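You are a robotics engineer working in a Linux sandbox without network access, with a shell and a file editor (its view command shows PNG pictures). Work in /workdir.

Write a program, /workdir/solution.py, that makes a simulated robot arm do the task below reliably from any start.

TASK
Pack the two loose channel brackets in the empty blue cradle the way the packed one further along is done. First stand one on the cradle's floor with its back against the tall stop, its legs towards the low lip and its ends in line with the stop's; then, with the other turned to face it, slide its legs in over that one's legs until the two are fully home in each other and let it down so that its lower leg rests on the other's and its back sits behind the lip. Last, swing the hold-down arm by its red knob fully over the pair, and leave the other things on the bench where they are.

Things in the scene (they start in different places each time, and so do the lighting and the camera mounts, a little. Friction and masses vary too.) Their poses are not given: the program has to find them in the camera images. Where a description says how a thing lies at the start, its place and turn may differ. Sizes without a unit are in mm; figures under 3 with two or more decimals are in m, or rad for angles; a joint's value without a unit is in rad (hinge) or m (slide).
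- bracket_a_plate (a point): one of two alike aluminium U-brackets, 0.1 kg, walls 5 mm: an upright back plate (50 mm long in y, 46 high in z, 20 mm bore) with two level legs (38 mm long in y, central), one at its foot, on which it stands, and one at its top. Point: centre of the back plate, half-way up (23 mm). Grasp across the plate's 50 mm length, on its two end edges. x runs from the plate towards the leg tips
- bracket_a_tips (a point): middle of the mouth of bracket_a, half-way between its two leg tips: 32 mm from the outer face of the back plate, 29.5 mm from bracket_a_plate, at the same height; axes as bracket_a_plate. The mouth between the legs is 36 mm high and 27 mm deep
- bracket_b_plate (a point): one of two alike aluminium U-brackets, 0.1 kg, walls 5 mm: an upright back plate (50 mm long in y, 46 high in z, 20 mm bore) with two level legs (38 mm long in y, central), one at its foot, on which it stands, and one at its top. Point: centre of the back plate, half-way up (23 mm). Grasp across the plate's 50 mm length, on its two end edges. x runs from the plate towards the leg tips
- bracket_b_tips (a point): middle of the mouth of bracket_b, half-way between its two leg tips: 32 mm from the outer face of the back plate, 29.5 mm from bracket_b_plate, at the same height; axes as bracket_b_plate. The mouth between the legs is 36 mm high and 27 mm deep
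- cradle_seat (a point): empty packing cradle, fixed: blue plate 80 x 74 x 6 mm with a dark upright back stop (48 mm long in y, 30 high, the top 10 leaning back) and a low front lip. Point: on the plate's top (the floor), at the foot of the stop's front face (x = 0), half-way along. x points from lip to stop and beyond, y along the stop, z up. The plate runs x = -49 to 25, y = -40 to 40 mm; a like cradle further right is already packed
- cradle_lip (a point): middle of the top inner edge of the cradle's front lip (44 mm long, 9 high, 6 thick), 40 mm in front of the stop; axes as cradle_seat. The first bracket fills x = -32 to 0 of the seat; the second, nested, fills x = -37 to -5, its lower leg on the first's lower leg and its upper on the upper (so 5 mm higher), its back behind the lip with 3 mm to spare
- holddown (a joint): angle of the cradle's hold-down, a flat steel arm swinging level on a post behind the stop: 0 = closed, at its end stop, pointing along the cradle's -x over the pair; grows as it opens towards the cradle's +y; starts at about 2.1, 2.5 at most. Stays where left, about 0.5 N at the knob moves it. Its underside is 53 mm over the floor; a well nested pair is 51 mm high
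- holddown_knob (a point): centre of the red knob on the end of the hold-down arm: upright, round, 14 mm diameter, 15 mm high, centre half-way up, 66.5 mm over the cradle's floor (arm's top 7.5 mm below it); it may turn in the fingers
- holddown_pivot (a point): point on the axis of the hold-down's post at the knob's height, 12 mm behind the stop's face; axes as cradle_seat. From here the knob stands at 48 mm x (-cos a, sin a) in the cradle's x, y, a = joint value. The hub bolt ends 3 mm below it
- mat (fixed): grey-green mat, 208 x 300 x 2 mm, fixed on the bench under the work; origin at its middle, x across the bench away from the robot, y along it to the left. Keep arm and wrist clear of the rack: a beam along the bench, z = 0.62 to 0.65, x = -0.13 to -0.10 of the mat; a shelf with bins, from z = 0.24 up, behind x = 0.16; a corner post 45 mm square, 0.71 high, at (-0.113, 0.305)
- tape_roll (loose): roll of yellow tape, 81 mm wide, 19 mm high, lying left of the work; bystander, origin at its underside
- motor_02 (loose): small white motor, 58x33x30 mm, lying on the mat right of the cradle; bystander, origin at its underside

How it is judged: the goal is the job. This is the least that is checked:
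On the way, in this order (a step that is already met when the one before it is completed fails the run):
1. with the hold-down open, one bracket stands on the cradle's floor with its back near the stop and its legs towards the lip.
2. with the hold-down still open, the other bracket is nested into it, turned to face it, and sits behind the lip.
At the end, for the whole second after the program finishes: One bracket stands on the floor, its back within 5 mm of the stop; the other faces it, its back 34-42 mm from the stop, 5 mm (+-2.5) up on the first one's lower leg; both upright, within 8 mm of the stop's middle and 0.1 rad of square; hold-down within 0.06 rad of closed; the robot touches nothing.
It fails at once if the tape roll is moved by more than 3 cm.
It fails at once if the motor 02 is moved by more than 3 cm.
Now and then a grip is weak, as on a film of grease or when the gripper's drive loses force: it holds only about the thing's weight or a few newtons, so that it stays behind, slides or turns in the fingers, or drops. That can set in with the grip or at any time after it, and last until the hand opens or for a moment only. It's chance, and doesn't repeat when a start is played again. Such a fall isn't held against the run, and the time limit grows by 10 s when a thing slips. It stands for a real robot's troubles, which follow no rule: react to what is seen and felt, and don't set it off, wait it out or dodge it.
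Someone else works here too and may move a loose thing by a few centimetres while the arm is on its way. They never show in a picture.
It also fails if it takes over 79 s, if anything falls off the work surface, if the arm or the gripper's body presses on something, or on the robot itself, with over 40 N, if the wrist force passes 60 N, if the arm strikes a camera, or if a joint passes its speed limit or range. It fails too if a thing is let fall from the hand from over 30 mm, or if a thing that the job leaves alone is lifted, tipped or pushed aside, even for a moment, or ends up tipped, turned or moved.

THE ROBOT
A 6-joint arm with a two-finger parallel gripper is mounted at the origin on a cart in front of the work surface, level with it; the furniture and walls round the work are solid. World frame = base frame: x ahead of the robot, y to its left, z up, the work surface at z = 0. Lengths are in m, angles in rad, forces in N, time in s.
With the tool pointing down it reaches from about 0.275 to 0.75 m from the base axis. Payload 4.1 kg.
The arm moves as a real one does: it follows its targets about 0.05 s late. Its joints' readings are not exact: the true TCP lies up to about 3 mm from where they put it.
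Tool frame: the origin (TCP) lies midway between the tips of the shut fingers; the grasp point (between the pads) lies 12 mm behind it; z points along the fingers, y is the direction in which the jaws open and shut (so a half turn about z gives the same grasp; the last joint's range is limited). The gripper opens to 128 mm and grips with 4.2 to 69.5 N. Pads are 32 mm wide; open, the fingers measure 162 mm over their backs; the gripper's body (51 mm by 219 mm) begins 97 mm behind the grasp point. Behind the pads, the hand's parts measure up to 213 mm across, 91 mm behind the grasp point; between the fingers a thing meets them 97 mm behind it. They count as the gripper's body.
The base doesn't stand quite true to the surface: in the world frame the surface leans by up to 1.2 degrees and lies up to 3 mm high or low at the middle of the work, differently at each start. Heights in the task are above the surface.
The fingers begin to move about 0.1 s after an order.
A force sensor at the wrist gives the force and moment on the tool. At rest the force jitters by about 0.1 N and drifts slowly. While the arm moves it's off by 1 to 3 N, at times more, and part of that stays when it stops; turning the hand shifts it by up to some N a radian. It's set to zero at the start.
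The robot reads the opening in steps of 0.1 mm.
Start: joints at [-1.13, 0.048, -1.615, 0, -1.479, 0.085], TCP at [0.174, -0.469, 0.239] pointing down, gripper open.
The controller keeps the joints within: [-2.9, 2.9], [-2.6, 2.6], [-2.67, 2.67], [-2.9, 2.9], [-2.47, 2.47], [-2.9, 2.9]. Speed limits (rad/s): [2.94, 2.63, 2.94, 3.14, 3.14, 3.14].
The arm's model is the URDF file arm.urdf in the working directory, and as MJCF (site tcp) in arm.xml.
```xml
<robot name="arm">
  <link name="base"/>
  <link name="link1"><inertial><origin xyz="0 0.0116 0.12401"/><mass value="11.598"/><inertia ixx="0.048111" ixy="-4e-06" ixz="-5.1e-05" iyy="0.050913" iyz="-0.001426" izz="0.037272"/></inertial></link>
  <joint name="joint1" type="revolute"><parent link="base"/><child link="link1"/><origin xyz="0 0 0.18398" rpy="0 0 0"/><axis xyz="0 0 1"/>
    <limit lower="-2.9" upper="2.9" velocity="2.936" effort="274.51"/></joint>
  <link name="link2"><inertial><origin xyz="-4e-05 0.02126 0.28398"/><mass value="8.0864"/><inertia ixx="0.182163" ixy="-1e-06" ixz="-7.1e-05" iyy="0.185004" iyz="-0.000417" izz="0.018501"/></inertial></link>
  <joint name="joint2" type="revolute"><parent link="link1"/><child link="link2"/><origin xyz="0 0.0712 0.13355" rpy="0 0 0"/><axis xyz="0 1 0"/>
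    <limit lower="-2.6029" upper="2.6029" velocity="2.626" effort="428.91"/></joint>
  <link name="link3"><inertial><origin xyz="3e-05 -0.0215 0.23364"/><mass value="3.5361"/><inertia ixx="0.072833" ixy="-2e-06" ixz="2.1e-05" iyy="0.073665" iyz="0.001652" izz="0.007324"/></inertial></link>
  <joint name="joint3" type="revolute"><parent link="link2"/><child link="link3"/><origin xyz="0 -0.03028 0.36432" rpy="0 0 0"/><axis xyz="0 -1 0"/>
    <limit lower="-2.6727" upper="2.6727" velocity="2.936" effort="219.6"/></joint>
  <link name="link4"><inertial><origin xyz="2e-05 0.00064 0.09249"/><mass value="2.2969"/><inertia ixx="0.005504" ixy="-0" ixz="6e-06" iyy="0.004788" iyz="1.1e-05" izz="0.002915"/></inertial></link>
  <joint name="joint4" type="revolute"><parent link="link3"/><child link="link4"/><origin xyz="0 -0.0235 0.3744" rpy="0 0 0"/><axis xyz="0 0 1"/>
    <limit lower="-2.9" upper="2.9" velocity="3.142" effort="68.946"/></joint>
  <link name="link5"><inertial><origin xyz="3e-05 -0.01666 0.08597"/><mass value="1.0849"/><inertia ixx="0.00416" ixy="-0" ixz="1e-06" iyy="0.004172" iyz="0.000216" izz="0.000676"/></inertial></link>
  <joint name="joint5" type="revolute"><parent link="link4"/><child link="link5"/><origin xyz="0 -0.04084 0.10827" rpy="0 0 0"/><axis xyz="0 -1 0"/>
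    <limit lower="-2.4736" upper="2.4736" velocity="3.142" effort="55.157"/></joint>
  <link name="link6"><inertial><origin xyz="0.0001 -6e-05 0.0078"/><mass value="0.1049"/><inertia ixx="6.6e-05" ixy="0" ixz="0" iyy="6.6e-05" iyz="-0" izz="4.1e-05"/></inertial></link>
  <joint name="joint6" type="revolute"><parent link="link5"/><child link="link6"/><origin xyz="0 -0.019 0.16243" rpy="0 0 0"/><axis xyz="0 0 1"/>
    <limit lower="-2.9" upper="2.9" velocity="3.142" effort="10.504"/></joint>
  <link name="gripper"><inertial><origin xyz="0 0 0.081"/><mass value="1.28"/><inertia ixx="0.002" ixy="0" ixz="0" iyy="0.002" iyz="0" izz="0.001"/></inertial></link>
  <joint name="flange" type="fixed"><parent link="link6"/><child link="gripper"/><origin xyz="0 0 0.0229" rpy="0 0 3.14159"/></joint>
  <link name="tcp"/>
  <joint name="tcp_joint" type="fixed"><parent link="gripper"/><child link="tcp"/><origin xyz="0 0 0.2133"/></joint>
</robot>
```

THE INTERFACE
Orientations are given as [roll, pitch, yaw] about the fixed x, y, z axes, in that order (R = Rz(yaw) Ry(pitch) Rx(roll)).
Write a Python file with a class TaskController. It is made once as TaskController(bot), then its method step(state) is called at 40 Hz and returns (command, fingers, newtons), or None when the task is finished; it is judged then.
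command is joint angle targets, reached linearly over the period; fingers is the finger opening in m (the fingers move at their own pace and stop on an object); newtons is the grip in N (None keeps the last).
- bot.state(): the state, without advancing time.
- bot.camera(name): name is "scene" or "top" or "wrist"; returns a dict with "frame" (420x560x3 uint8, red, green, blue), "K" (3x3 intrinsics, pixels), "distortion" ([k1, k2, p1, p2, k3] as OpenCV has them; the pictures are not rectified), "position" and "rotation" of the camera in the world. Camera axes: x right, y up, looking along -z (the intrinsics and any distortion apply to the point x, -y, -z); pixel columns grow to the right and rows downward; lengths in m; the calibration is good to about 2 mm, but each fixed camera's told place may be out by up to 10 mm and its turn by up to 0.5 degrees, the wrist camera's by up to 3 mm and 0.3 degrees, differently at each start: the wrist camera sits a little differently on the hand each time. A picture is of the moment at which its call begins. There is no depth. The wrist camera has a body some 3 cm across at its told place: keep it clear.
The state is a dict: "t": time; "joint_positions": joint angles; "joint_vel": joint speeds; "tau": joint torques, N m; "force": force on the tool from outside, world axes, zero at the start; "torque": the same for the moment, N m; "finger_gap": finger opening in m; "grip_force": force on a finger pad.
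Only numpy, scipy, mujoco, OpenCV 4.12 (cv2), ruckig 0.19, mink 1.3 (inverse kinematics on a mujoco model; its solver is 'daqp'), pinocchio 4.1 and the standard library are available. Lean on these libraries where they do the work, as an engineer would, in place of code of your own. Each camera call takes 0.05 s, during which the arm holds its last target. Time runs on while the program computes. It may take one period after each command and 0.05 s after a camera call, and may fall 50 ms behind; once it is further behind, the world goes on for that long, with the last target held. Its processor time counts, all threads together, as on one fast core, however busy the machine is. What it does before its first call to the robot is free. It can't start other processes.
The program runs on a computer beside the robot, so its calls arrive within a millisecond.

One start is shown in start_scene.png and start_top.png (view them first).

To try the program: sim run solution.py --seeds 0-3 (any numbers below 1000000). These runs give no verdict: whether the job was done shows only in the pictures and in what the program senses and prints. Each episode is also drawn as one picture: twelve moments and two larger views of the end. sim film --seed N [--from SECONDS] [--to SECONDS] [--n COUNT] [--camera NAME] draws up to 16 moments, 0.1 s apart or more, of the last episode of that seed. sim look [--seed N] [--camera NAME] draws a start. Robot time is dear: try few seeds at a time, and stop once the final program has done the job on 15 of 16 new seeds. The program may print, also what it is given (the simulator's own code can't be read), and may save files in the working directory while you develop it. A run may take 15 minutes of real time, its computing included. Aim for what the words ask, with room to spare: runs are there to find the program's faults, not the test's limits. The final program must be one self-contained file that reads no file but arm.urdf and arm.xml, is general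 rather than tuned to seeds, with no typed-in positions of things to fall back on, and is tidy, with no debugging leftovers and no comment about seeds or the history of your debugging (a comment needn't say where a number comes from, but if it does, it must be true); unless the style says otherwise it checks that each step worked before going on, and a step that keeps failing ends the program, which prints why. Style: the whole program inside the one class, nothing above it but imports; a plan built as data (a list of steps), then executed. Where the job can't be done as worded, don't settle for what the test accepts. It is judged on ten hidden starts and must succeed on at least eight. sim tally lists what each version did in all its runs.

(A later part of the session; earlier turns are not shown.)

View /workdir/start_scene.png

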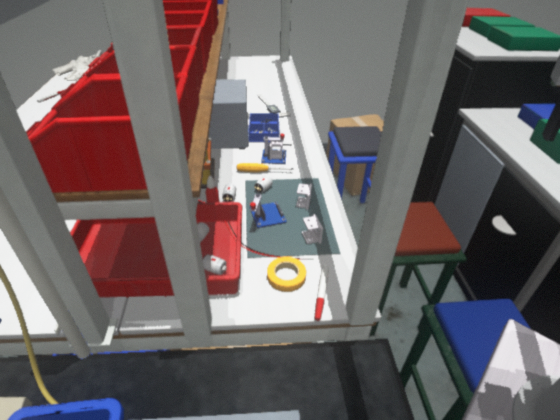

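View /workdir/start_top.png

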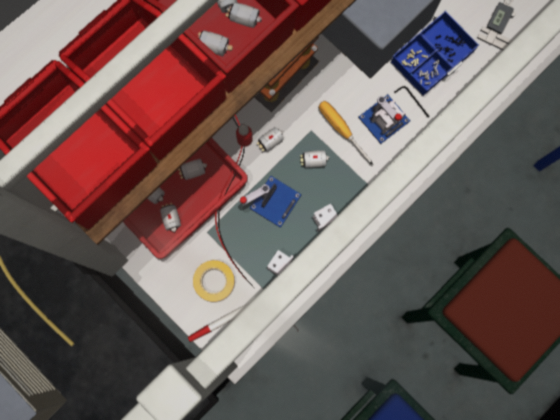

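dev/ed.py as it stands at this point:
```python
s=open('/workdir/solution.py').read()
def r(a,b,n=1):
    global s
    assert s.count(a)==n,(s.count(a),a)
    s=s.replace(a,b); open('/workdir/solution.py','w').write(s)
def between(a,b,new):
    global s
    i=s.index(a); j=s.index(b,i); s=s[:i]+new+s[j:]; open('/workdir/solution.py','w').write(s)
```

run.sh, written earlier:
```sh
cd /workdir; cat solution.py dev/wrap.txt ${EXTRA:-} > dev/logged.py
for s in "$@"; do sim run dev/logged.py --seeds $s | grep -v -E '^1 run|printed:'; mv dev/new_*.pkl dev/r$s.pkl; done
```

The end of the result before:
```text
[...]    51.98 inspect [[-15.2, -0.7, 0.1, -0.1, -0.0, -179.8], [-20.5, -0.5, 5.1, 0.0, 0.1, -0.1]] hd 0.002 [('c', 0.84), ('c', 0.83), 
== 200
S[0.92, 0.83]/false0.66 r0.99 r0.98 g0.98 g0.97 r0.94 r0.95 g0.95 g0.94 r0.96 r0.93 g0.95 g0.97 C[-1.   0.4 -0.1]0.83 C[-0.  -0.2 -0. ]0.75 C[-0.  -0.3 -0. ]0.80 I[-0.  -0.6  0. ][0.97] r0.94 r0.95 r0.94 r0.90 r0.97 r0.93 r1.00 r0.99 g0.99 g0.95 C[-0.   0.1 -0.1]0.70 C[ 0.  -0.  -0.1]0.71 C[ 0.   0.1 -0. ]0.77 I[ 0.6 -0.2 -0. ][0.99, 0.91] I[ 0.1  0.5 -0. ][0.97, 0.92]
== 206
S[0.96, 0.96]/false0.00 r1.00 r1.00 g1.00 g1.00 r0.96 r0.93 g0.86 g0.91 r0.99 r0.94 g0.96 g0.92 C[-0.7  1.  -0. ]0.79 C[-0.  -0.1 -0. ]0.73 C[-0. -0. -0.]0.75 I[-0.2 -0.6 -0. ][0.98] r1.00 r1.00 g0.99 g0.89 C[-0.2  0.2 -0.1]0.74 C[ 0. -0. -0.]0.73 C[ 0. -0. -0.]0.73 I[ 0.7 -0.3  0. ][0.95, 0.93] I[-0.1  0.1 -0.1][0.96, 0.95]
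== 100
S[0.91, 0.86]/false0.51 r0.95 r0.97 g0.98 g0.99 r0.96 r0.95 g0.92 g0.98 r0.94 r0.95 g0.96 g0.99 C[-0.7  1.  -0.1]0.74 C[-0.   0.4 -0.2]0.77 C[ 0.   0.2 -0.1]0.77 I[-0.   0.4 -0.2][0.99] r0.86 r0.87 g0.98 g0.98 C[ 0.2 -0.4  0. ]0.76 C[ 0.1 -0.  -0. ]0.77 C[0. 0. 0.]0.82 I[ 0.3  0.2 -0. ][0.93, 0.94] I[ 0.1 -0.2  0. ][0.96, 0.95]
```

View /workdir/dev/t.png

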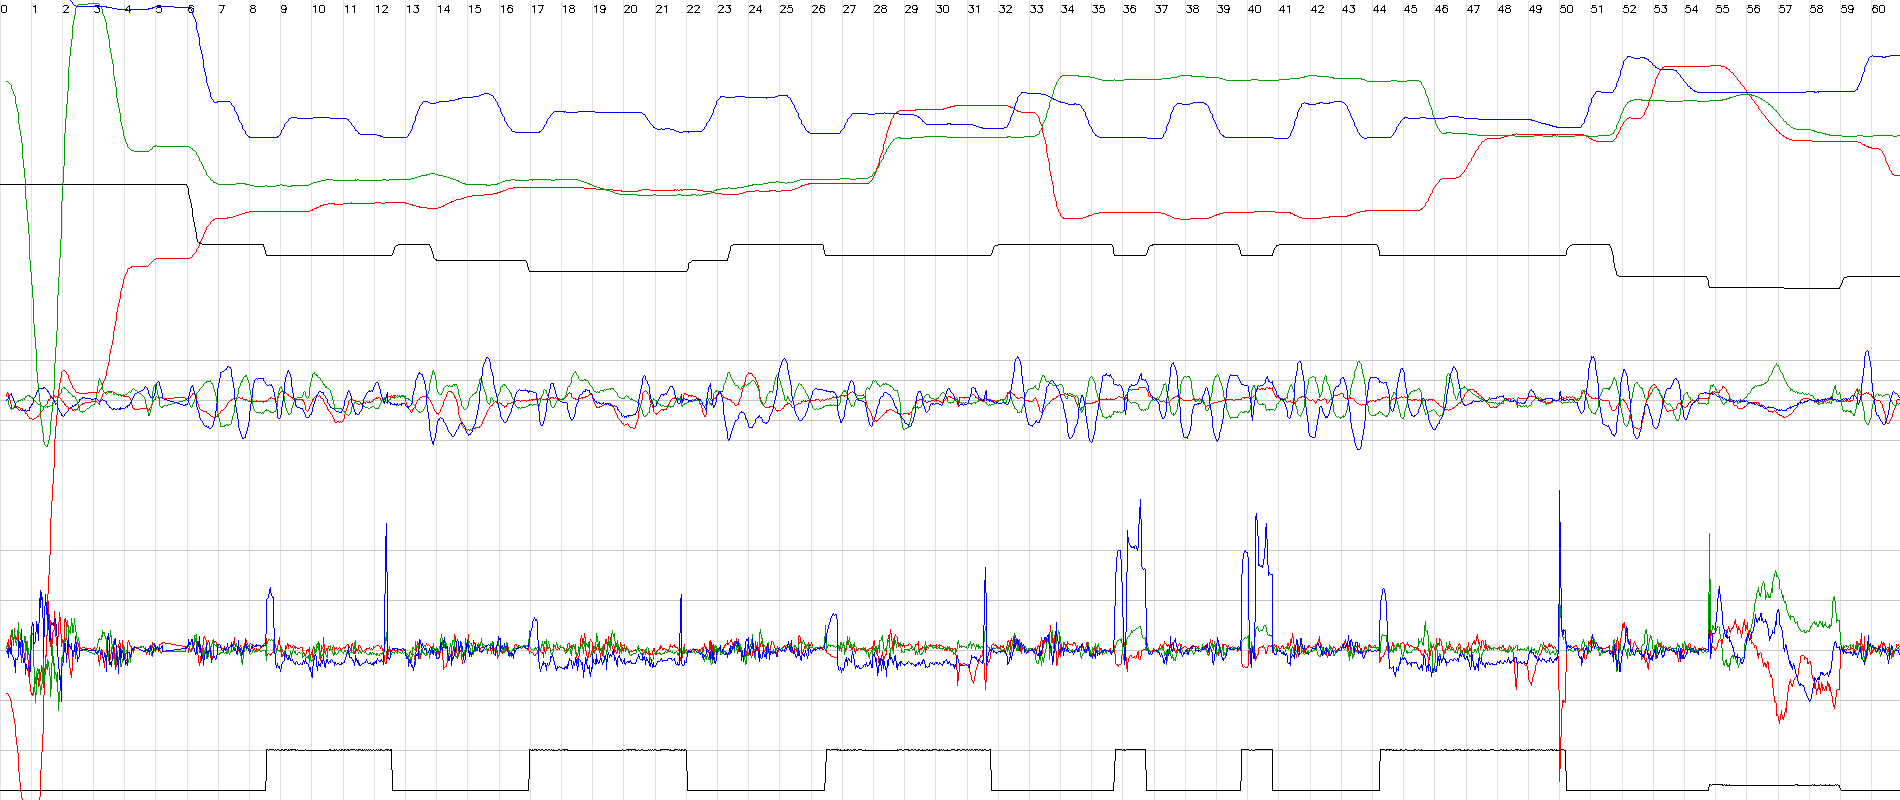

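```bash
cd /workdir/dev; python - <<'E'
from ed import *
r("if norm(self.force() - unloaded) > force_limit:","if min(norm(self.force() - unloaded), norm(self.force())) > force_limit:")
r("self.in_hand = inv(self.hand()) @",'self.in_hand = inv(self.hand(self.state["joint_positions"])) @')
E
cd ..; sim run solution.py --seeds 300-307 | grep -v -E 'printed|: done'; sim run solution.py --seeds 308-315 | grep -v -E 'printed|: done'
```

```text
seed 300: ran (53.21 s, 0.81 s of it while the program computed)
  peaks (forces smoothed over 0.04 s; joint_speed as a share of its limit): {'wrist_N': 9.52, 'joint_speed': 0.61}
    packed: backs -0.5 and 36.8 mm from the stop, -0.5 and -0.8 mm off its middle, hold-down at -0.005 rad
seed 301: ran (65.7 s, 2.27 s of it while the program computed)
  peaks (forces smoothed over 0.04 s; joint_speed as a share of its limit): {'wrist_N': 9.53, 'joint_speed': 0.68}
    12.1 s, seat the first bracket: the grip has slipped
    41.0 s, seat the first bracket: the hold-down is not to be seen
    packed: backs -0.5 and 36.6 mm from the stop, -0.1 and -0.1 mm off its middle, hold-down at -0.000 rad
seed 302: ran (53.7 s, 0.95 s of it while the program computed)
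  peaks (forces smoothed over 0.04 s; joint_speed as a share of its limit): {'wrist_N': 9.51, 'joint_speed': 0.6}
    packed: backs -0.6 and 36.7 mm from the stop, -0.1 and -0.6 mm off its middle, hold-down at 0.002 rad
seed 303: ran (57.54 s, 0.94 s of it while the program computed)
  peaks (forces smoothed over 0.04 s; joint_speed as a share of its limit): {'wrist_N': 10.26, 'joint_speed': 0.67}
    26.8 s, seat the first bracket: the grip has gone weak
    packed: backs -0.7 and 36.5 mm from the stop, -0.1 and -0.6 mm off its middle, hold-down at -0.003 rad
seed 304: ran (54.13 s, 1.05 s of it while the program computed)
  peaks (forces smoothed over 0.04 s; joint_speed as a share of its limit): {'wrist_N': 11.37, 'joint_speed': 0.6}
    packed: backs -0.4 and 37.0 mm from the stop, -0.5 and -0.4 mm off its middle, hold-down at 0.001 rad
seed 305: stopped at 11.20 s: the arm or the gripper's body pressed on something with over 40 N (arm wrist1 on rack_c5) (11.2 s, 0.97 s of it while the program computed)
  peaks (forces smoothed over 0.04 s; joint_speed as a share of its limit): {'wrist_N': 5.89, 'joint_speed': 0.62}
seed 306: ran (53.78 s, 0.85 s of it while the program computed)
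  peaks (forces smoothed over 0.04 s; joint_speed as a share of its limit): {'wrist_N': 10.08, 'joint_speed': 0.6}
    packed: backs -0.7 and 36.6 mm from the stop, -0.6 and -0.4 mm off its middle, hold-down at -0.004 rad
seed 307: ran (49.48 s, 0.91 s of it while the program computed)
  peaks (forces smoothed over 0.04 s; joint_speed as a share of its limit): {'wrist_N': 11.83, 'joint_speed': 0.6}
    18.4 s, seat the first bracket: the grip has gone weak
    packed: backs -0.4 and 36.6 mm from the stop, -1.0 and -0.3 mm off its middle, hold-down at 0.001 rad
seed 300 drawn, picture: /workdir/pics/film_60_300.png
seed 301 drawn, picture: /workdir/pics/film_60_301.png
seed 302 drawn, picture: /workdir/pics/film_60_302.png
seed 303 drawn, picture: /workdir/pics/film_60_303.png
seed 304 drawn, picture: /workdir/pics/film_60_304.png
seed 305 drawn, picture: /workdir/pics/film_60_305.png
seed 306 drawn, picture: /workdir/pics/film_60_306.png
seed 307 drawn, picture: /workdir/pics/film_60_307.png
8 run
seed 308: ran (61.46 s, 0.86 s of it while the program computed)
  peaks (forces smoothed over 0.04 s; joint_speed as a share of its limit): {'wrist_N': 12.43, 'joint_speed': 0.61}
    8.5 s, seat the first bracket: the grip has gone weak
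    39.5 s, nest the second bracket: the grip has gone weak
    packed: backs -0.5 and 36.7 mm from the stop, -0.5 and -0.4 mm off its middle, hold-down at 0.017 rad
seed 309: ran (67.4 s, 0.8 s of it while the program computed)
  peaks (forces smoothed over 0.04 s; joint_speed as a share of its limit): {'wrist_N': 10.51, 'joint_speed': 0.6}
    9.5 s, seat the first bracket: the grip has gone weak
    23.6 s, seat the first bracket: the grip has gone weak
    36.9 s, seat the first bracket: the grip has gone weak
    packed: backs -0.4 and 37.0 mm from the stop, -0.3 and -0.3 mm off its middle, hold-down at 0.001 rad
seed 310: ran (52.96 s, 0.73 s of it while the program computed)
  peaks (forces smoothed over 0.04 s; joint_speed as a share of its limit): {'wrist_N': 9.86, 'joint_speed': 0.6}
    packed: backs -0.5 and 36.7 mm from the stop, -1.4 and -0.4 mm off its middle, hold-down at 0.003 rad
seed 311: ran (63.62 s, 1.99 s of it while the program computed)
  peaks (forces smoothed over 0.04 s; joint_speed as a share of its limit): {'wrist_N': 10.34, 'joint_speed': 0.6}
    49.5 s, close the hold-down: the grip has slipped
    packed: backs -0.5 and 36.8 mm from the stop, -0.7 and -0.7 mm off its middle, hold-down at 0.004 rad
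seed 312: stopped at 11.17 s: the arm or the gripper's body pressed on something with over 40 N (arm wrist1 on rack_c5) (11.17 s, 1.05 s of it while the program computed)
  peaks (forces smoothed over 0.04 s; joint_speed as a share of its limit): {'wrist_N': 5.35, 'joint_speed': 0.63}
seed 313: ran (53.12 s, 0.74 s of it while the program computed)
  peaks (forces smoothed over 0.04 s; joint_speed as a share of its limit): {'wrist_N': 10.46, 'joint_speed': 0.67}
    packed: backs -0.4 and 37.0 mm from the stop, -0.1 and -0.6 mm off its middle, hold-down at 0.011 rad
seed 314: ran (61.62 s, 0.74 s of it while the program computed)
  peaks (forces smoothed over 0.04 s; joint_speed as a share of its limit): {'wrist_N': 10.4, 'joint_speed': 0.6}
    8.3 s, seat the first bracket: the grip has gone weak
    21.3 s, seat the first bracket: the grip has gone weak
    packed: backs -0.5 and 36.8 mm from the stop, -0.4 and -0.4 mm off its middle, hold-down at 0.002 rad
seed 315: ran (73.7 s, 1.35 s of it while the program computed)
  peaks (forces smoothed over 0.04 s; joint_speed as a share of its limit): {'wrist_N': 10.18, 'joint_speed': 0.6}
    17.6 s, seat the first bracket: the grip has gone weak
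    38.3 s, seat the first bracket: a bracket is not where it was put
    49.9 s, seat the first bracket: a bracket is not where it was put
    packed: backs -0.5 and 36.7 mm from the stop, -0.2 and -0.3 mm off its middle, hold-down at 0.000 rad
seed 308 drawn, picture: /workdir/pics/film_68_308.png
seed 309 drawn, picture: /workdir/pics/film_68_309.png
seed 310 drawn, picture: /workdir/pics/film_68_310.png
seed 311 drawn, picture: /workdir/pics/film_68_311.png
seed 312 drawn, picture: /workdir/pics/film_68_312.png
seed 313 drawn, picture: /workdir/pics/film_68_313.png
seed 314 drawn, picture: /workdir/pics/film_68_314.png
seed 315 drawn, picture: /workdir/pics/film_68_315.png
8 run
```

```bash
cd /workdir && cat solution.py
```

```bash
cd /workdir && ls pics | tail -40; ls dev; cat dev/run.sh; cat arm.xml | head -80
```

```text
from contextlib import suppress
from itertools import product
from types import SimpleNamespace

import cv2
import mink
import mujoco
import numpy as np
import ruckig
from numpy.linalg import inv, norm
from scipy import ndimage
from scipy.spatial.transform import Rotation


class TaskController:
    """Nests two channel brackets in the cradle and closes the hold-down.

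    The rack's post stands between the base and the work, so the arm works with its wrist
    flipped and the hand leaning away from the post. A leaning hand cannot make a half turn
    there: a bracket is turned round in quarter turns and set down on the mat between them.

    Poses are 4x4 matrices in the frame of the mat's top. A bracket's frame is under the
    middle of its footprint, x towards the leg tips. The side it is grasped from is counted
    in quarter turns: 0 is from behind the plate, 2 from the legs, 1 and 3 from its ends.
    Whatever takes time is a generator that yields once per control period.
    """

    class Fault(Exception):
        """A step did not work."""

    PERIOD = 0.025
    TRIES = 5
    JOINT_SPEED = np.array([2.94, 2.63, 2.94, 3.14, 3.14, 3.14])
    SERVO_STIFFNESS = np.array([320, 180, 300])        # joints 1 to 3, per unit of inertia,
    SERVO_DAMPING = np.array([23, 20, 22])             # fitted to recorded motion
    FLIPPED_POSTURE = (0.3, -1.8, -2.5, 1.1, 1.3)      # joints 2 to 6, selects the IK branch

    # Solids are lists of boxes (x0, x1, y0, y1, z0, z1), written in mm.
    MAT = np.array([[-104, 104, -150, 150, -2, 0]]) / 1000
    RACK = np.array([[-135.5, -90.5, 282.5, 327.5, -2, 710], [-130, -100, -1200, 328, 620, 650],
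                     [160, 600, -1200, 328, 240, 900]]) / 1000
    POST = np.array([-0.113, 0.305, 0])     # foot of the rack's first box
    BRACKET = np.array([[-16, -11, -25, 25, 0, 46], [-16, 16, -19, 19, 0, 5],
                        [-16, 16, -19, 19, 41, 46]]) / 1000
    CRADLE = np.array([[-49, 25, -40, 40, -6, 0], [-46, -40, -22, 22, 0, 9],
                       [0, 5, -24, 24, 0, 20], [2, 8, -24, 24, 20, 30],
                       [7, 17, -5, 5, 0, 53]]) / 1000
    HOLDDOWN = np.array([[-55, 8, -8, 8, 53, 58], [-55, -41, -7, 7, 58, 73]]) / 1000
    BRACKET_OUTLINE = [(-16, -25), (-11, -25), (-11, -19), (16, -19), (16, 19), (-11, 19),
                       (-11, 25), (-16, 25), (-16, -25)]
    BRACKET_HEIGHT = 0.046
    FLOOR = 0.006                   # cradle's floor over the mat
    PIVOT = 0.012                   # hold-down's axis behind the stop
    KNOB_REACH = 0.048
    KNOB_WIDTH = 0.014
    KNOB_TOP = 0.074

    PINCH = (0.0075, 0, -0.012)             # point of the tool that is brought onto the plate
    LEANS = np.radians([40, 33, 26, 20])    # of the hand, best first
    VIEW_LEAN = np.radians(30)
    KNOB_LEAN = np.radians(27)
    GRIP = 40.0
    KNOB_GRIP = 5.0
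    WIDE_OPEN = 0.128
    JAW_PLAY = 0.012                # opening beyond the width of what is grasped
    TRAVEL_HEIGHT = 0.10            # of the TCP, clears everything on the mat
    HOVER = 0.040                   # over a grasp, lifts the fingers clear of a bracket
    CARRY_HEIGHTS = (0.023, 0.040, 0.056)      # of a held bracket's foot; the first clears the lip
    RACK_MARGIN = 0.015             # twice this is aimed for, half of it is the least allowed
    CELL = 0.002                    # of the maps of the mat

    def __init__(self, bot):
        cv2.setNumThreads(1)
        self.bot = bot
        self.build_arm()
        self.build_shapes()
        self.mat = np.eye(4)                # in the world
        self.rack = np.eye(4)               # the mat does not always lie alike under the rack
        self.camera_shift = np.zeros(3)     # error of the wrist camera's told place, tool axes
        self.cradle = self.holddown = None
        self.clutter = np.zeros(self.map.shape[:2])
        self.brackets = []
        self.active = None                  # index of the bracket being handled
        self.in_hand = self.held_gap = None
        self.refuge = None                  # last pose of the hand with a safe place under the bracket
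        self.state = bot.state()
        self.joints = np.array(self.state["joint_positions"])
        self.speeds, self.lead = np.zeros(3), np.zeros(3)
        self.opening, self.newtons = self.WIDE_OPEN, self.GRIP
        self.program = self.execute(self.plan())

    def step(self, state):
        self.state = state
        before = self.joints
        if next(self.program, "done") == "done":
            return None
        # The heavy joints lag and then overshoot unless the command leads their acceleration.
        speeds = (self.joints - before)[:3] / self.PERIOD
        self.lead = ((self.SERVO_DAMPING * self.lead + np.clip(speeds - self.speeds, -0.15, 0.15))
                     / (self.SERVO_DAMPING + self.SERVO_STIFFNESS * self.PERIOD))
        self.speeds = speeds
        return self.joints + np.r_[self.lead, 0, 0, 0], self.opening, self.newtons

    # ------------------------------------------------------------------ the plan

    def plan(self):
        """Steps as (name, action, test of its outcome)."""
        return [
            ("go to the bench", self.approach_bench, lambda: self.cradle is not None),
            ("find the brackets", self.survey, lambda: len(self.brackets) == 2),
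            ("seat the first bracket", self.seat_first, lambda: self.packed(0) is not None),
            ("nest the second bracket", self.nest_second, lambda: self.packed(1) is not None),
            ("close the hold-down", lambda: self.swing_holddown(0.0),
             lambda: abs(self.holddown_angle()) < 0.035),
        ]

    def execute(self, plan):
        """Keeps doing the first step whose outcome is not there, so undone work is redone."""
        failures = {name: 0 for name, _, _ in plan}
        while pending := next((step for step in plan if not step[2]()), None):
            name, action, achieved = pending
            try:
                yield from action()
                if not all(test() for _, _, test in plan[:plan.index(pending) + 1]):
                    raise self.Fault("the camera does not show the intended outcome")
                print(f"{self.state['t']:.1f} s, {name}: done")
            except self.Fault as fault:
                print(f"{self.state['t']:.1f} s, {name}: {fault}")
                failures[name] += 1
                try:
                    yield from self.recover()
                except self.Fault as stuck:
                    print(f"giving up, the hand is stuck: {stuck}")
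                    return
                if failures[name] >= self.TRIES and not achieved():
                    print(f"giving up: could not {name} in {self.TRIES} tries")
                    return
        self.report()

    def report(self):
        first, second = (1000 * self.apply(inv(self.cradle) @ self.brackets[self.packed(which)], (-0.016, 0, 0))
                         for which in range(2))
        print(f"packed: backs {-first[0]:.1f} and {-second[0]:.1f} mm from the stop, {first[1]:.1f} and "
              f"{second[1]:.1f} mm off its middle, hold-down at {self.holddown_angle():.3f} rad")

    def approach_bench(self):
        """Finds the mat from above, flips the wrist on the way there and measures the bench."""
        self.mat = self.mat @ self.find_mat(self.look("top"))
        facing_post = self.hand_pose(-0.25, 0.18, 0.17, 0.45, self.VIEW_LEAN)
        x, y = (self.mat @ facing_post)[:2, 3]
        joints = self.solve(facing_post, [np.arctan2(y, x) - 0.4, *self.FLIPPED_POSTURE])
        if joints is None:
            raise self.Fault("the mat is out of reach")
        yield from self.follow(self.profile(self.joints, joints, 0.6 * self.JOINT_SPEED, [3.0] * 6))
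        yield from self.settle()
        post_in_world = self.apply(self.mat, self.find_post(self.look()))
        yield from self.travel(self.overview())
        self.calibrate_camera(self.look())
        self.mat = self.mat @ self.fit_mat(self.look())
        self.rack = self.pose(*(self.apply(inv(self.mat), post_in_world) - self.POST)[:2])
        self.cradle = self.find_cradle(self.look())

    def survey(self):
        """Finds the brackets, the hold-down and whatever else lies on the mat."""
        self.active = None
        for x, y in ((0, 0), (0.035, 0.03), (-0.015, -0.04)):
            yield from self.travel(self.pose(x, y) @ self.overview())
            if self.opening < self.WIDE_OPEN:
                self.opening = self.WIDE_OPEN
                yield from self.wait_for_fingers()
            view = self.look()
            with suppress(self.Fault):
                self.holddown = self.find_holddown(view)
            self.brackets = [] if self.holddown is None else self.find_brackets(view)
            if len(self.brackets) == 2:
                self.clutter = self.find_clutter(view)
                return
        raise self.Fault("the hold-down and two standing brackets are not all to be seen")

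    def seat_first(self):
        """Stands a bracket on the floor and slides it back until it meets the stop."""
        in_cradle = [index for index in range(2) if self.over_cradle(self.brackets[index])]
        yield from self.fetch(in_cradle or range(2), 0)
        yield from self.present(0, 0.005)
        yield from self.move(self.holding(self.slot(0, 0.004, 0.005)), 0.04)
        yield from self.touch(self.cradle[:3, 0], 0.007)
        yield from self.touch(-self.cradle[:3, 2], 0.009)
        yield from self.release()
        self.brackets[self.active] = self.slot(0)
        yield from self.inspect_cradle()

    def nest_second(self):
        """Slides the other bracket in above the lip until it is home, and lets it down."""
        yield from self.fetch([1 - self.packed(0)], 1)
        yield from self.present(1, 0.048)
        yield from self.move(self.holding(self.slot(1, 0.004, 0.010)), 0.06, needs_grip=True)
        self.refuge = self.holding(self.slot(1, 0.001, 0.010))
        yield from self.touch(self.cradle[:3, 0], 0.007)
        yield from self.touch(-self.cradle[:3, 2], 0.014)
        yield from self.release()
        self.brackets[self.active] = self.slot(1)
        yield from self.inspect_cradle()

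    def swing_holddown(self, goal):
        """Takes the knob lightly and leads it round the post."""
        self.active = None
        self.opening = self.KNOB_WIDTH + self.JAW_PLAY
        yield from self.travel(self.above(self.knob_grasp(min(self.holddown_angle(), 1.0))))
        self.holddown = self.find_holddown(self.look())
        start = self.holddown_angle()
        yield from self.move(self.at_height(self.knob_grasp(start), self.TRAVEL_HEIGHT), 0.15)
        yield from self.move(self.knob_grasp(start), 0.04)
        yield from self.settle()
        unloaded = self.force()
        yield from self.shut(self.KNOB_WIDTH, self.KNOB_GRIP)
        give = np.zeros(2)
        for angle, in self.profile([start], [max(goal, min(start, 0.1))], [1.0], [1.5]):
            load = self.cradle[:3, :3].T @ (self.force() - unloaded)
            if norm(load) > 20:
                raise self.Fault("the hold-down is blocked")
            # The knob rolls between the pads, so the hand gives way outwards and upwards.
            give += 3e-5 * load @ (-np.cos(angle), np.sin(angle), 0), 4e-6 * load[2]
            yield from self.follow(self.joint_path([self.knob_grasp(angle, *give)]))
        if goal == 0:
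            yield from self.touch(-self.cradle[:3, 1], 0.012)
        yield from self.release()
        yield from self.move(self.pose(-0.03) @ self.hand(), 0.25)
        yield from self.inspect_cradle()

    def recover(self):
        """After a fault: puts down what is still held, raises the hand and looks again."""
        was_holding = self.in_hand is not None
        if was_holding and not self.slipped():
            below = self.at_height(self.level(self.hand() @ self.in_hand), 0.001)
            with suppress(self.Fault):
                if not self.is_clear(below, self.BRACKET, self.relief(self.active, 0.002)):
                    yield from self.move(self.at_height(self.refuge, self.hand()[2, 3]), 0.08)
            with suppress(self.Fault):
                ground = self.FLOOR * self.over_cradle(self.hand() @ self.in_hand)
                yield from self.touch((0, 0, -1), max(self.foot_height() - ground, 0) + 0.001, 0.018)
        yield from self.release()
        if was_holding:
            with suppress(self.Fault):
                yield from self.settle()
                self.relocate()
                if norm((self.brackets[self.active] - self.slot(1))[:2, 3]) < 0.06:
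                    yield from self.inspect_cradle()
                return
        self.brackets = []

    # ------------------------------------------------------------------ handling brackets

    def fetch(self, candidates, which):
        """Ends with one of the candidates lifted and held so that it can go into the given slot."""
        side = (2, 0)[which]
        if self.holddown_angle() < 1.5:
            yield from self.swing_holddown(2.1)
        for _ in range(5):
            self.active, taken, lean = self.choose_grasp(candidates, side)
            if not (yield from self.pick(taken, lean)):
                continue
            room = self.arm_room([self.grasp(self.slot(which), side, lean)])
            if taken == side and room > self.RACK_MARGIN * (lean < self.LEANS[0]):
                return
            yield from self.set_down(self.choose_station(taken, (0, 1, 1, -1)[(side - taken) % 4]))
        raise self.Fault("the bracket did not come to stand as needed")

    def choose_grasp(self, candidates, side):
        """A bracket, side and lean: few quarter turns left, enough room, and far from the post."""
        options = []
        for index in candidates:
            relief = self.relief(index, 0.002)
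            for taken, lean in product(range(4), self.LEANS):
                room = self.grasp_room(self.brackets[index], taken, lean, relief)
                turns = min((side - taken) % 4, (taken - side) % 4)
                crowding = 40 * max(2 * self.RACK_MARGIN - room, 0) + 2 * (room < self.RACK_MARGIN)
                cost = turns + crowding - lean / 2 - room + 10 * self.brackets[index][1, 3]
                if room > self.RACK_MARGIN / 2:
                    options.append((cost, index, taken, lean))
        if not options:
            raise self.Fault("no grasp is clear of the rack and the other things")
        return min(options)[1:]

    def choose_station(self, side, direction):
        """A free place on the mat where the held bracket can be taken from its next side."""
        here = self.brackets[self.active][:2, 3]
        spots = sorted(product(np.arange(-0.07, 0.03, 0.015), np.arange(-0.105, 0.11, 0.015)),
                       key=lambda spot: norm(spot - here))
        relief = self.relief(self.active, 0.008)
        lean = self.coordinates(self.hand())[4]
< truncated lines 291-845 >
...t(self, view, shape, guess, doubt, solids=(), reaches=(8, 5, 3, 2, 2)):
        """Moves a shape onto the picture's edges; returns its pose and the share of edge found.

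        The doubt is how far the guess may be out along and about its own axes, in mm and mrad.
        """
        stiffness = np.diag((1000 / np.array(doubt)) ** 2)
        change = np.zeros(6)
        for reach in reaches:
            pose = guess @ self.twist(change)
            seen = self.visible(view, self.apply(pose, shape.points), [(pose, shape.boxes), *view.gripper, *solids])
            if seen.sum() < 20:
                return guess, 0.0
            points = shape.points[seen]
            nudges = [np.zeros(3), shape.directions[seen], *np.eye(3), *(np.cross(a, points) for a in np.eye(3))]
            pixels, *moved = self.project(view, self.apply(pose, [points + 1e-5 * n for n in nudges]))
            along, *flows = (np.array(moved) - pixels) / 1e-5
            length = norm(along, axis=1)
            normals = along[:, ::-1] * [1, -1] / length[:, None]
            jacobian = (np.array(flows) * normals).sum(2).T
            offset, contrast = self.find_edges(view, pixels, normals, reach)
            weight = 0.5 * length / length.max() * np.clip(contrast - 0.2, 0, 1)
            update = np.zeros(6)
            for _ in range(4):
                robust = weight / (1 + ((offset - jacobian @ update) / (0.25 * reach)) ** 2)
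                update = np.linalg.solve(jacobian.T * robust @ jacobian + stiffness,
                                         jacobian.T * robust @ offset - stiffness @ change)
            change += update
        found = (abs(offset - jacobian @ update) < 1) & (contrast > 0.3)
        if shape is self.bracket_shape:
            length[~found & self.metal_behind(view, pose, seen)] *= 0.25
        return guess @ self.twist(change), np.average(found, weights=length)

    def metal_behind(self, view, bracket, chosen):
        """Which of a bracket's edge points have metal on both sides, and so may not show."""
        metal = [(bracket, self.BRACKET)]
        if self.over_cradle(bracket) and bracket[:3, 0] @ self.cradle[:3, 0] > 0.9:
            metal.append((self.slot(0), self.BRACKET))
        points = self.apply(bracket, self.bracket_shape.points[chosen])
        rays = points - view.camera[:3, 3]
        across = np.cross(rays, self.bracket_shape.directions[chosen] @ bracket[:3, :3].T)
        across *= 0.001 / norm(across, axis=1, keepdims=True)
        return ~(self.visible(view, points + rays / 2 + across, metal)
                 | self.visible(view, points + rays / 2 - across, metal))

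    def best_fit(self, view, shape, guesses, *settings):
        return max((self.fit(view, shape, guess, *settings) for guess in guesses),
                   key=lambda result: result[1], default=(None, 0))

    def calibrate_camera(self, view):
        """Finds how the wrist camera sits from where it sees the tips of the pads."""
        tip = [(14.3, 9), (14.3, 0), (11.2, 0), (0, 5.7), (-11.2, 0), (-14.3, 0)]
        edges = [[(x, sign * (500 * view.gap + y), 0) for x, y in tip] for sign in (-1, 1)]
        edges = [line + [(*line[-1][:2], -25)] for line in edges]
        view.gripper = []
        guesses = [view.hand @ self.pose(x, y) for x, y in product((-0.0025, 0, 0.0025), repeat=2)]
        found, support = self.best_fit(view, self.shape(edges, 1), guesses, (4, 4, 4, 1, 1, 4))
        if support < 0.65:
            raise self.Fault("the fingertips are not clear in the wrist camera")
        self.camera_shift += (inv(view.hand) @ found)[:3, 3]

    def rectangles(self, mask, points):
        """The rectangle round each patch of a mask: (pose, depth, length, patch).

        The pose has y along the longer side and x away from the robot.
        """
        labels, _ = ndimage.label(ndimage.binary_opening(mask))
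        base = inv(self.mat)[:2, 3]
        for label in np.flatnonzero(np.bincount(labels.ravel())[1:] > 200) + 1:
            patch = labels == label
            centre, size, degrees = cv2.minAreaRect(points[patch][:, :2].astype(np.float32))
            pose = self.pose(*centre, 0, np.radians(degrees + 90 * (size[0] > size[1])))
            if pose[:2, 0] @ (centre - base) < 0:
                pose = pose @ self.pose(yaw=np.pi)
            yield pose, min(size), max(size), patch

    def find_mat(self, view):
        """The green patch of the mat's length with blue on it, placed by its far edge."""
        points = self.apply(inv(self.mat), self.grid((0.1, 1.0), (-0.7, 0.7), 0.004))
        local = self.apply(inv(view.camera), points)
        seen = norm(local[..., :2], axis=2) < local[..., 2]
        seen[seen.copy()] = self.visible(view, points[seen], view.gripper)
        _, green, blue = self.tints(self.colours(view, points))
        # The light's colour varies, so the threshold is raised until the mat has parted from the bench.
        sightings = 0
        for threshold in np.arange(-0.08, 0.2, 0.015):
            for pose, depth, length, patch in self.rectangles(seen & (green > threshold), points):
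                if abs(length - 0.3) < 0.015 and 0.09 < depth < 0.22 and (blue[patch] > 0.25).sum() > 100:
                    sightings += 1
                    if sightings == 2:
                        return pose @ self.pose(depth / 2 - self.MAT[0, 1])
        raise self.Fault("the mat is not to be seen")

    def fit_mat(self, view):
        """The mat's pose from its edges, which also gives the height and lean of the bench."""
        rough = self.find_mat(view)
        guesses = [rough @ self.pose(x) for x in (0, -0.01, 0.01)]
        found, support = self.best_fit(view, self.mat_shape, guesses, (10, 10, 4, 15, 15, 50))
        if support < 0.65:
            raise self.Fault("the mat's edges are not clear")
        return found

    def find_post(self, view):
        """The foot of the rack's post."""
        guesses = [self.pose(x, y) for x, y in product(np.linspace(-0.02, 0.08, 9), np.linspace(-0.05, 0.05, 9))]
        found, support = self.best_fit(view, self.post_shape, guesses, (15, 15, 3, 20, 20, 20))
        if support < 0.62:
            raise self.Fault("the rack's post is not to be seen")
        return self.apply(found, self.POST)

    def find_cradle(self, view):
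        points = self.map + (0, 0, self.FLOOR)
        for pose, depth, length, _ in self.rectangles(self.tints(self.colours(view, points))[2] > 0.25, points):
            if 0.06 < depth and length < 0.095:
                guesses = [pose @ self.pose(yaw=k * np.pi / 2) @ self.pose(0.012, 0, self.FLOOR) for k in range(4)]
                found, support = self.best_fit(view, self.cradle_shape, guesses, (5, 5, 0.2, 2, 2, 50))
                if support > 0.55:
                    return found
        raise self.Fault("the empty cradle is not to be seen")

    def refit_cradle(self, view):
        """Takes up the arm's local error by measuring the cradle again, where it shows well."""
        if self.in_hand is not None:
            self.brackets[self.active] = view.hand @ self.in_hand
        guesses = [self.cradle @ self.pose(y=y) for y in (0, -0.0015, 0.0015)]
        found, support = self.best_fit(view, self.cradle_shape, guesses, (2, 2, 0.2, 2, 2, 8),
                                       self.solids()[1:], (4, 3, 2, 2))
        if support > 0.68:
            self.holddown = found @ inv(self.cradle) @ self.holddown
            self.cradle = found

    def find_holddown(self, view):
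        """Tries every angle that shows a red knob at the end of a grey arm."""
        guesses = [self.cradle @ self.pose(self.PIVOT, yaw=-angle) for angle in np.arange(0, 2.6, 0.1)]
        marks = [(-self.KNOB_REACH, 0, self.KNOB_TOP), (-self.KNOB_REACH / 2, 0, 0.059)]
        green = self.tints(self.colours(view, np.array([self.apply(guess, marks) for guess in guesses])))[1]
        guesses = [guess for guess, (knob, arm) in zip(guesses, green) if knob < -0.5 and abs(arm) < 0.2]
        found, support = self.best_fit(view, self.holddown_shape, guesses, (0.7, 0.7, 0.3, 1, 1, 100))
        if support < 0.45:
            raise self.Fault("the hold-down is not to be seen")
        return found

    def bare_metal(self, view, points):
        """Where the picture is grey: neither the mat's green nor red nor blue."""
        mat = np.median(self.tints(self.colours(view, self.map[20:-20:4, 20:-20:4]))[1][self.mat_in(view)])
        _, green, blue = self.tints(self.colours(view, points))
        return (green < mat - 0.06) & (green > mat - 0.3) & (abs(blue) < 0.25)

    def mat_in(self, view):
        points = self.map[20:-20:4, 20:-20:4]
        return self.visible(view, points.reshape(-1, 3), view.gripper).reshape(points.shape[:2])

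    def find_brackets(self, view):
        """Matches the outline of a bracket's top all over the mat and fits the best matches."""
        points = self.map + (0, 0, self.BRACKET_HEIGHT)
        bright, green, _ = self.tints(self.colours(view, points))
        # Edge directions as complex numbers of doubled angle, so that their polarity drops out.
        field = sum((gain * (ndimage.sobel(tint, 0) + 1j * ndimage.sobel(tint, 1))) ** 2
                    for gain, tint in ((1, bright), (5, green)))
        field = ndimage.gaussian_filter(field / (abs(field) + 0.5), 0.7)
        grey = ndimage.uniform_filter(self.bare_metal(view, points).astype(float), 11) > 0.7
        yaws = np.radians(np.arange(0, 360, 7.5))
        scores = []
        for yaw in yaws:
            turn = self.pose(yaw=yaw)
            cells = np.rint(self.apply(turn, self.bracket_top.points)[:, :2] / self.CELL).astype(int) + 16
            kernel = np.zeros((33, 33), complex)
            np.add.at(kernel, tuple(cells.T), -(self.apply(turn, self.bracket_top.directions) @ (1, 1j, 0)) ** 2)
            scores.append(grey * sum(cv2.filter2D(np.float32(part(field)), -1, np.float32(part(kernel)))
                                     for part in (np.real, np.imag)) / len(cells))
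        scores = np.array(scores)
        peaks = np.argwhere((scores == ndimage.maximum_filter(scores, 5, mode="wrap")) & (scores > 0.15))
        guesses = [self.pose(*self.map[i, j], yaws[k]) for k, i, j in sorted(peaks, key=lambda p: -scores[tuple(p)])]
        guesses = [self.onto_floor(view, guess) for guess in guesses]
        found = []
        for _ in range(2):
            solids = self.solids()[:2] + [(pose, self.BRACKET) for pose in found]
            best, best_support = None, 0.62
            for guess in [g for g in (self.slot(1), self.slot(0), *guesses) if self.can_coexist(g, found)][:20]:
                pose, support = self.fit_bracket(view, guess, solids)
                if support > best_support and self.can_coexist(pose, found):
                    best, best_support = pose, support
                if best_support > 0.9:
                    break
            if best is not None:
                found.append(best)
        return found

    def onto_floor(self, view, guess):
        """Moves a guess in the cradle up its line of sight to the height of the slot that faces alike."""
        if not self.over_cradle(guess):
            return guess
        sight = view.camera[:3, 3] - guess[:3, 3]
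        height = self.slot(int(guess[:3, 0] @ self.cradle[:3, 0] > 0.9))[2, 3]
        return self.pose(*sight * height / sight[2]) @ guess

    def can_coexist(self, bracket, others):
        """Brackets either stand apart or face each other in the cradle."""
        return all(norm(other[:2, 3]) > 0.03
                   or (other[0, 0] < -0.9 and other[0, 3] > 0.003 and self.over_cradle(bracket))
                   for other in inv(bracket) @ np.reshape(others, (-1, 4, 4)))

    def fit_bracket(self, view, guess, solids):
        """On the mat a bracket stands level; in the cradle it may rest askew on the lip."""
        if not self.over_cradle(guess):
            guess = self.at_height(self.level(guess), 0)
        found, support = self.fit(view, self.bracket_shape, guess, (5, 5, 0.2, 5, 5, 80), solids)
        if self.over_cradle(guess):
            askew = self.fit(view, self.bracket_shape, guess, (5, 5, 1.5, 30, 120, 80), solids)
            if askew[1] > support + 0.06:
                found, support = askew
        top = self.apply(found, self.bracket_face)
        seen = self.visible(view, top, [*view.gripper, *solids])
        in_view = self.visible(view, top, view.gripper).mean() > 0.6
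        grey = seen.any() and self.bare_metal(view, top[None])[0, seen].mean() > 0.85
        return found, support * (in_view and grey)

    def relocate(self):
        """Measures the loose brackets again; returns how far the active one is from where it was."""
        view = self.look()
        before, other = self.brackets[self.active], self.brackets[1 - self.active]
        if not self.track(view, self.active):
            raise self.Fault("the bracket is no longer where it was")
        if not self.over_cradle(other) and self.visible(view, self.apply(other, self.bracket_face), view.gripper).all():
            self.track(view, 1 - self.active)
        return self.distance(self.brackets[self.active], before)

    def track(self, view, index):
        """Looks for a bracket where it was, then everywhere in the picture; False if it is not found."""
        found, support = self.fit_bracket(view, self.brackets[index], self.solids(index))
        if support < 0.7:
            found = next((pose for pose in self.find_brackets(view)
                          if self.can_coexist(pose, [self.brackets[1 - index]])), None)
        if found is not None:
            self.brackets[index] = found
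        return found is not None

    def inspect_cradle(self):
        """Measures the cradle, its hold-down and the brackets in it."""
        yield from self.settle()
        view = self.look()
        self.refit_cradle(view)
        self.holddown = self.find_holddown(view)
        for index, bracket in enumerate(self.brackets):
            if self.over_cradle(bracket):
                self.refit_bracket(view, index)

    def refit_bracket(self, view, index):
        self.brackets[index], support = self.fit_bracket(view, self.brackets[index], self.solids(index))
        if support < 0.55:
            raise self.Fault("a bracket is not where it was put")

    def find_clutter(self, view):
        """A map of heights for whatever else is on the mat, and for the bench round it."""
        points = self.map.reshape(-1, 3)
        open_to_view = self.visible(view, points, view.gripper + self.solids()).reshape(self.map.shape[:2])
        on_mat = (abs(self.map[..., :2]) < self.MAT[0, [1, 3]]).all(2)
        beside = abs(self.map[..., 1]) > self.MAT[0, 3] + 0.02
        green = self.tints(self.colours(view, self.map))[1]
        foreign = open_to_view & on_mat & (green < np.median(green[open_to_view & on_mat]) - 0.09)
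        return 0.035 * ndimage.binary_opening(foreign, np.ones((6, 6))) + 0.012 * beside
```

```text
film_60_306.png
film_60_307.png
film_68_308.png
film_68_309.png
film_68_310.png
film_68_311.png
film_68_312.png
film_68_313.png
film_68_314.png
film_68_315.png
film_6_0.png
film_7_1.png
film_8_2.png
film_9_5.png
look_1.png
look_10.png
look_11.png
look_12.png
look_13.png
look_14.png
look_15.png
look_16.png
look_2.png
look_4.png
look_5.png
look_6.png
look_7.png
look_8.png
look_9.png
part_0_0.png
part_10_200.png
part_1_0.png
part_2_1.png
part_3_1.png
part_4_1.png
part_5_2.png
part_6_2.png
part_7_2.png
part_8_2.png
part_9_2.png
Q.pkl
S.pkl
a.png
b.png
d1.pkl
d10.pkl
d11.pkl
d13.pkl
d14.pkl
d2.pkl
d5.pkl
d6.pkl
d7.pkl
d8.pkl
ed.py
first.pkl
hit.pkl
inj.py
inj.txt
kin.py
l.txt
logged.py
mc.py
mc1.txt
mc2.txt
mc3.txt
mc4.txt
o.png
o2.png
o3.png
off.py
p0.py
p1.py
r1.pkl
r10.pkl
r100.pkl
r101.pkl
r102.pkl
r103.pkl
r104.pkl
r105.pkl
r11.pkl
r2.pkl
r200.pkl
r206.pkl
r5.pkl
r6.pkl
r7.pkl
r8.pkl
r9200.pkl
replay.py
run.sh
s_88011402.pkl
s_88012980.pkl
s_88013092.pkl
s_88013519.pkl
show.py
sum.py
t.png
t2.py
t3.py
t4.py
trk.py
u.py
wrap.txt
x.txt
zt.txt
cd /workdir; cat solution.py dev/wrap.txt ${EXTRA:-} > dev/logged.py
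for s in "$@"; do sim run dev/logged.py --seeds $s | grep -v -E '^1 run|printed:'; mv dev/new_*.pkl dev/r$s.pkl; done
<mujoco model="arm">
  <compiler angle="radian" eulerseq="XYZ"/>
  <worldbody>
    <body name="link1" pos="0 0 0.18398" euler="0 0 0">
      <joint name="joint1" axis="0 0 1" range="-2.9 2.9" armature="11.5"/>
      <inertial pos="0 0.0116 0.12401" mass="11.598" fullinertia="0.048111 0.050913 0.037272 -4e-06 -5.1e-05 -0.001426"/>
      <body name="link2" pos="0 0.0712 0.13355" euler="0 0 0">
        <joint name="joint2" axis="0 1 0" range="-2.6029 2.6029" armature="32.1"/>
        <inertial pos="-4e-05 0.02126 0.28398" mass="8.0864" fullinertia="0.182163 0.185004 0.018501 -1e-06 -7.1e-05 -0.000417"/>
        <body name="link3" pos="0 -0.03028 0.36432" euler="0 0 0">
          <joint name="joint3" axis="0 -1 0" range="-2.6727 2.6727" armature="10.8"/>
          <inertial pos="3e-05 -0.0215 0.23364" mass="3.5361" fullinertia="0.072833 0.073665 0.007324 -2e-06 2.1e-05 0.001652"/>
          <body name="link4" pos="0 -0.0235 0.3744" euler="0 0 0">
            <joint name="joint4" axis="0 0 1" range="-2.9 2.9" armature="0.627"/>
            <inertial pos="2e-05 0.00064 0.09249" mass="2.2969" fullinertia="0.005504 0.004788 0.002915 -0 6e-06 1.1e-05"/>
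            <body name="link5" pos="0 -0.04084 0.10827" euler="0 0 0">
              <joint name="joint5" axis="0 -1 0" range="-2.4736 2.4736" armature="0.413"/>
              <inertial pos="3e-05 -0.01666 0.08597" mass="1.0849" fullinertia="0.00416 0.004172 0.000676 -0 1e-06 0.000216"/>
              <body name="link6" pos="0 -0.019 0.16243" euler="0 0 0">
                <joint name="joint6" axis="0 0 1" range="-2.9 2.9" armature="0.0632"/>
                <inertial pos="0.0001 -6e-05 0.0078" mass="0.1049" fullinertia="6.6e-05 6.6e-05 4.1e-05 0 0 -0"/>
                <body name="gripper" pos="0 0 0.0229" euler="0 0 3.14159">
                  <inertial pos="0 0 0.081" mass="1.28" diaginertia="0.002 0.002 0.001"/>
                  <site name="tcp" pos="0 0 0.2133"/>
                </body>
              </body>
            </body>
          </body>
        </body>
      </body>
    </body>
  </worldbody>
</mujoco>
```

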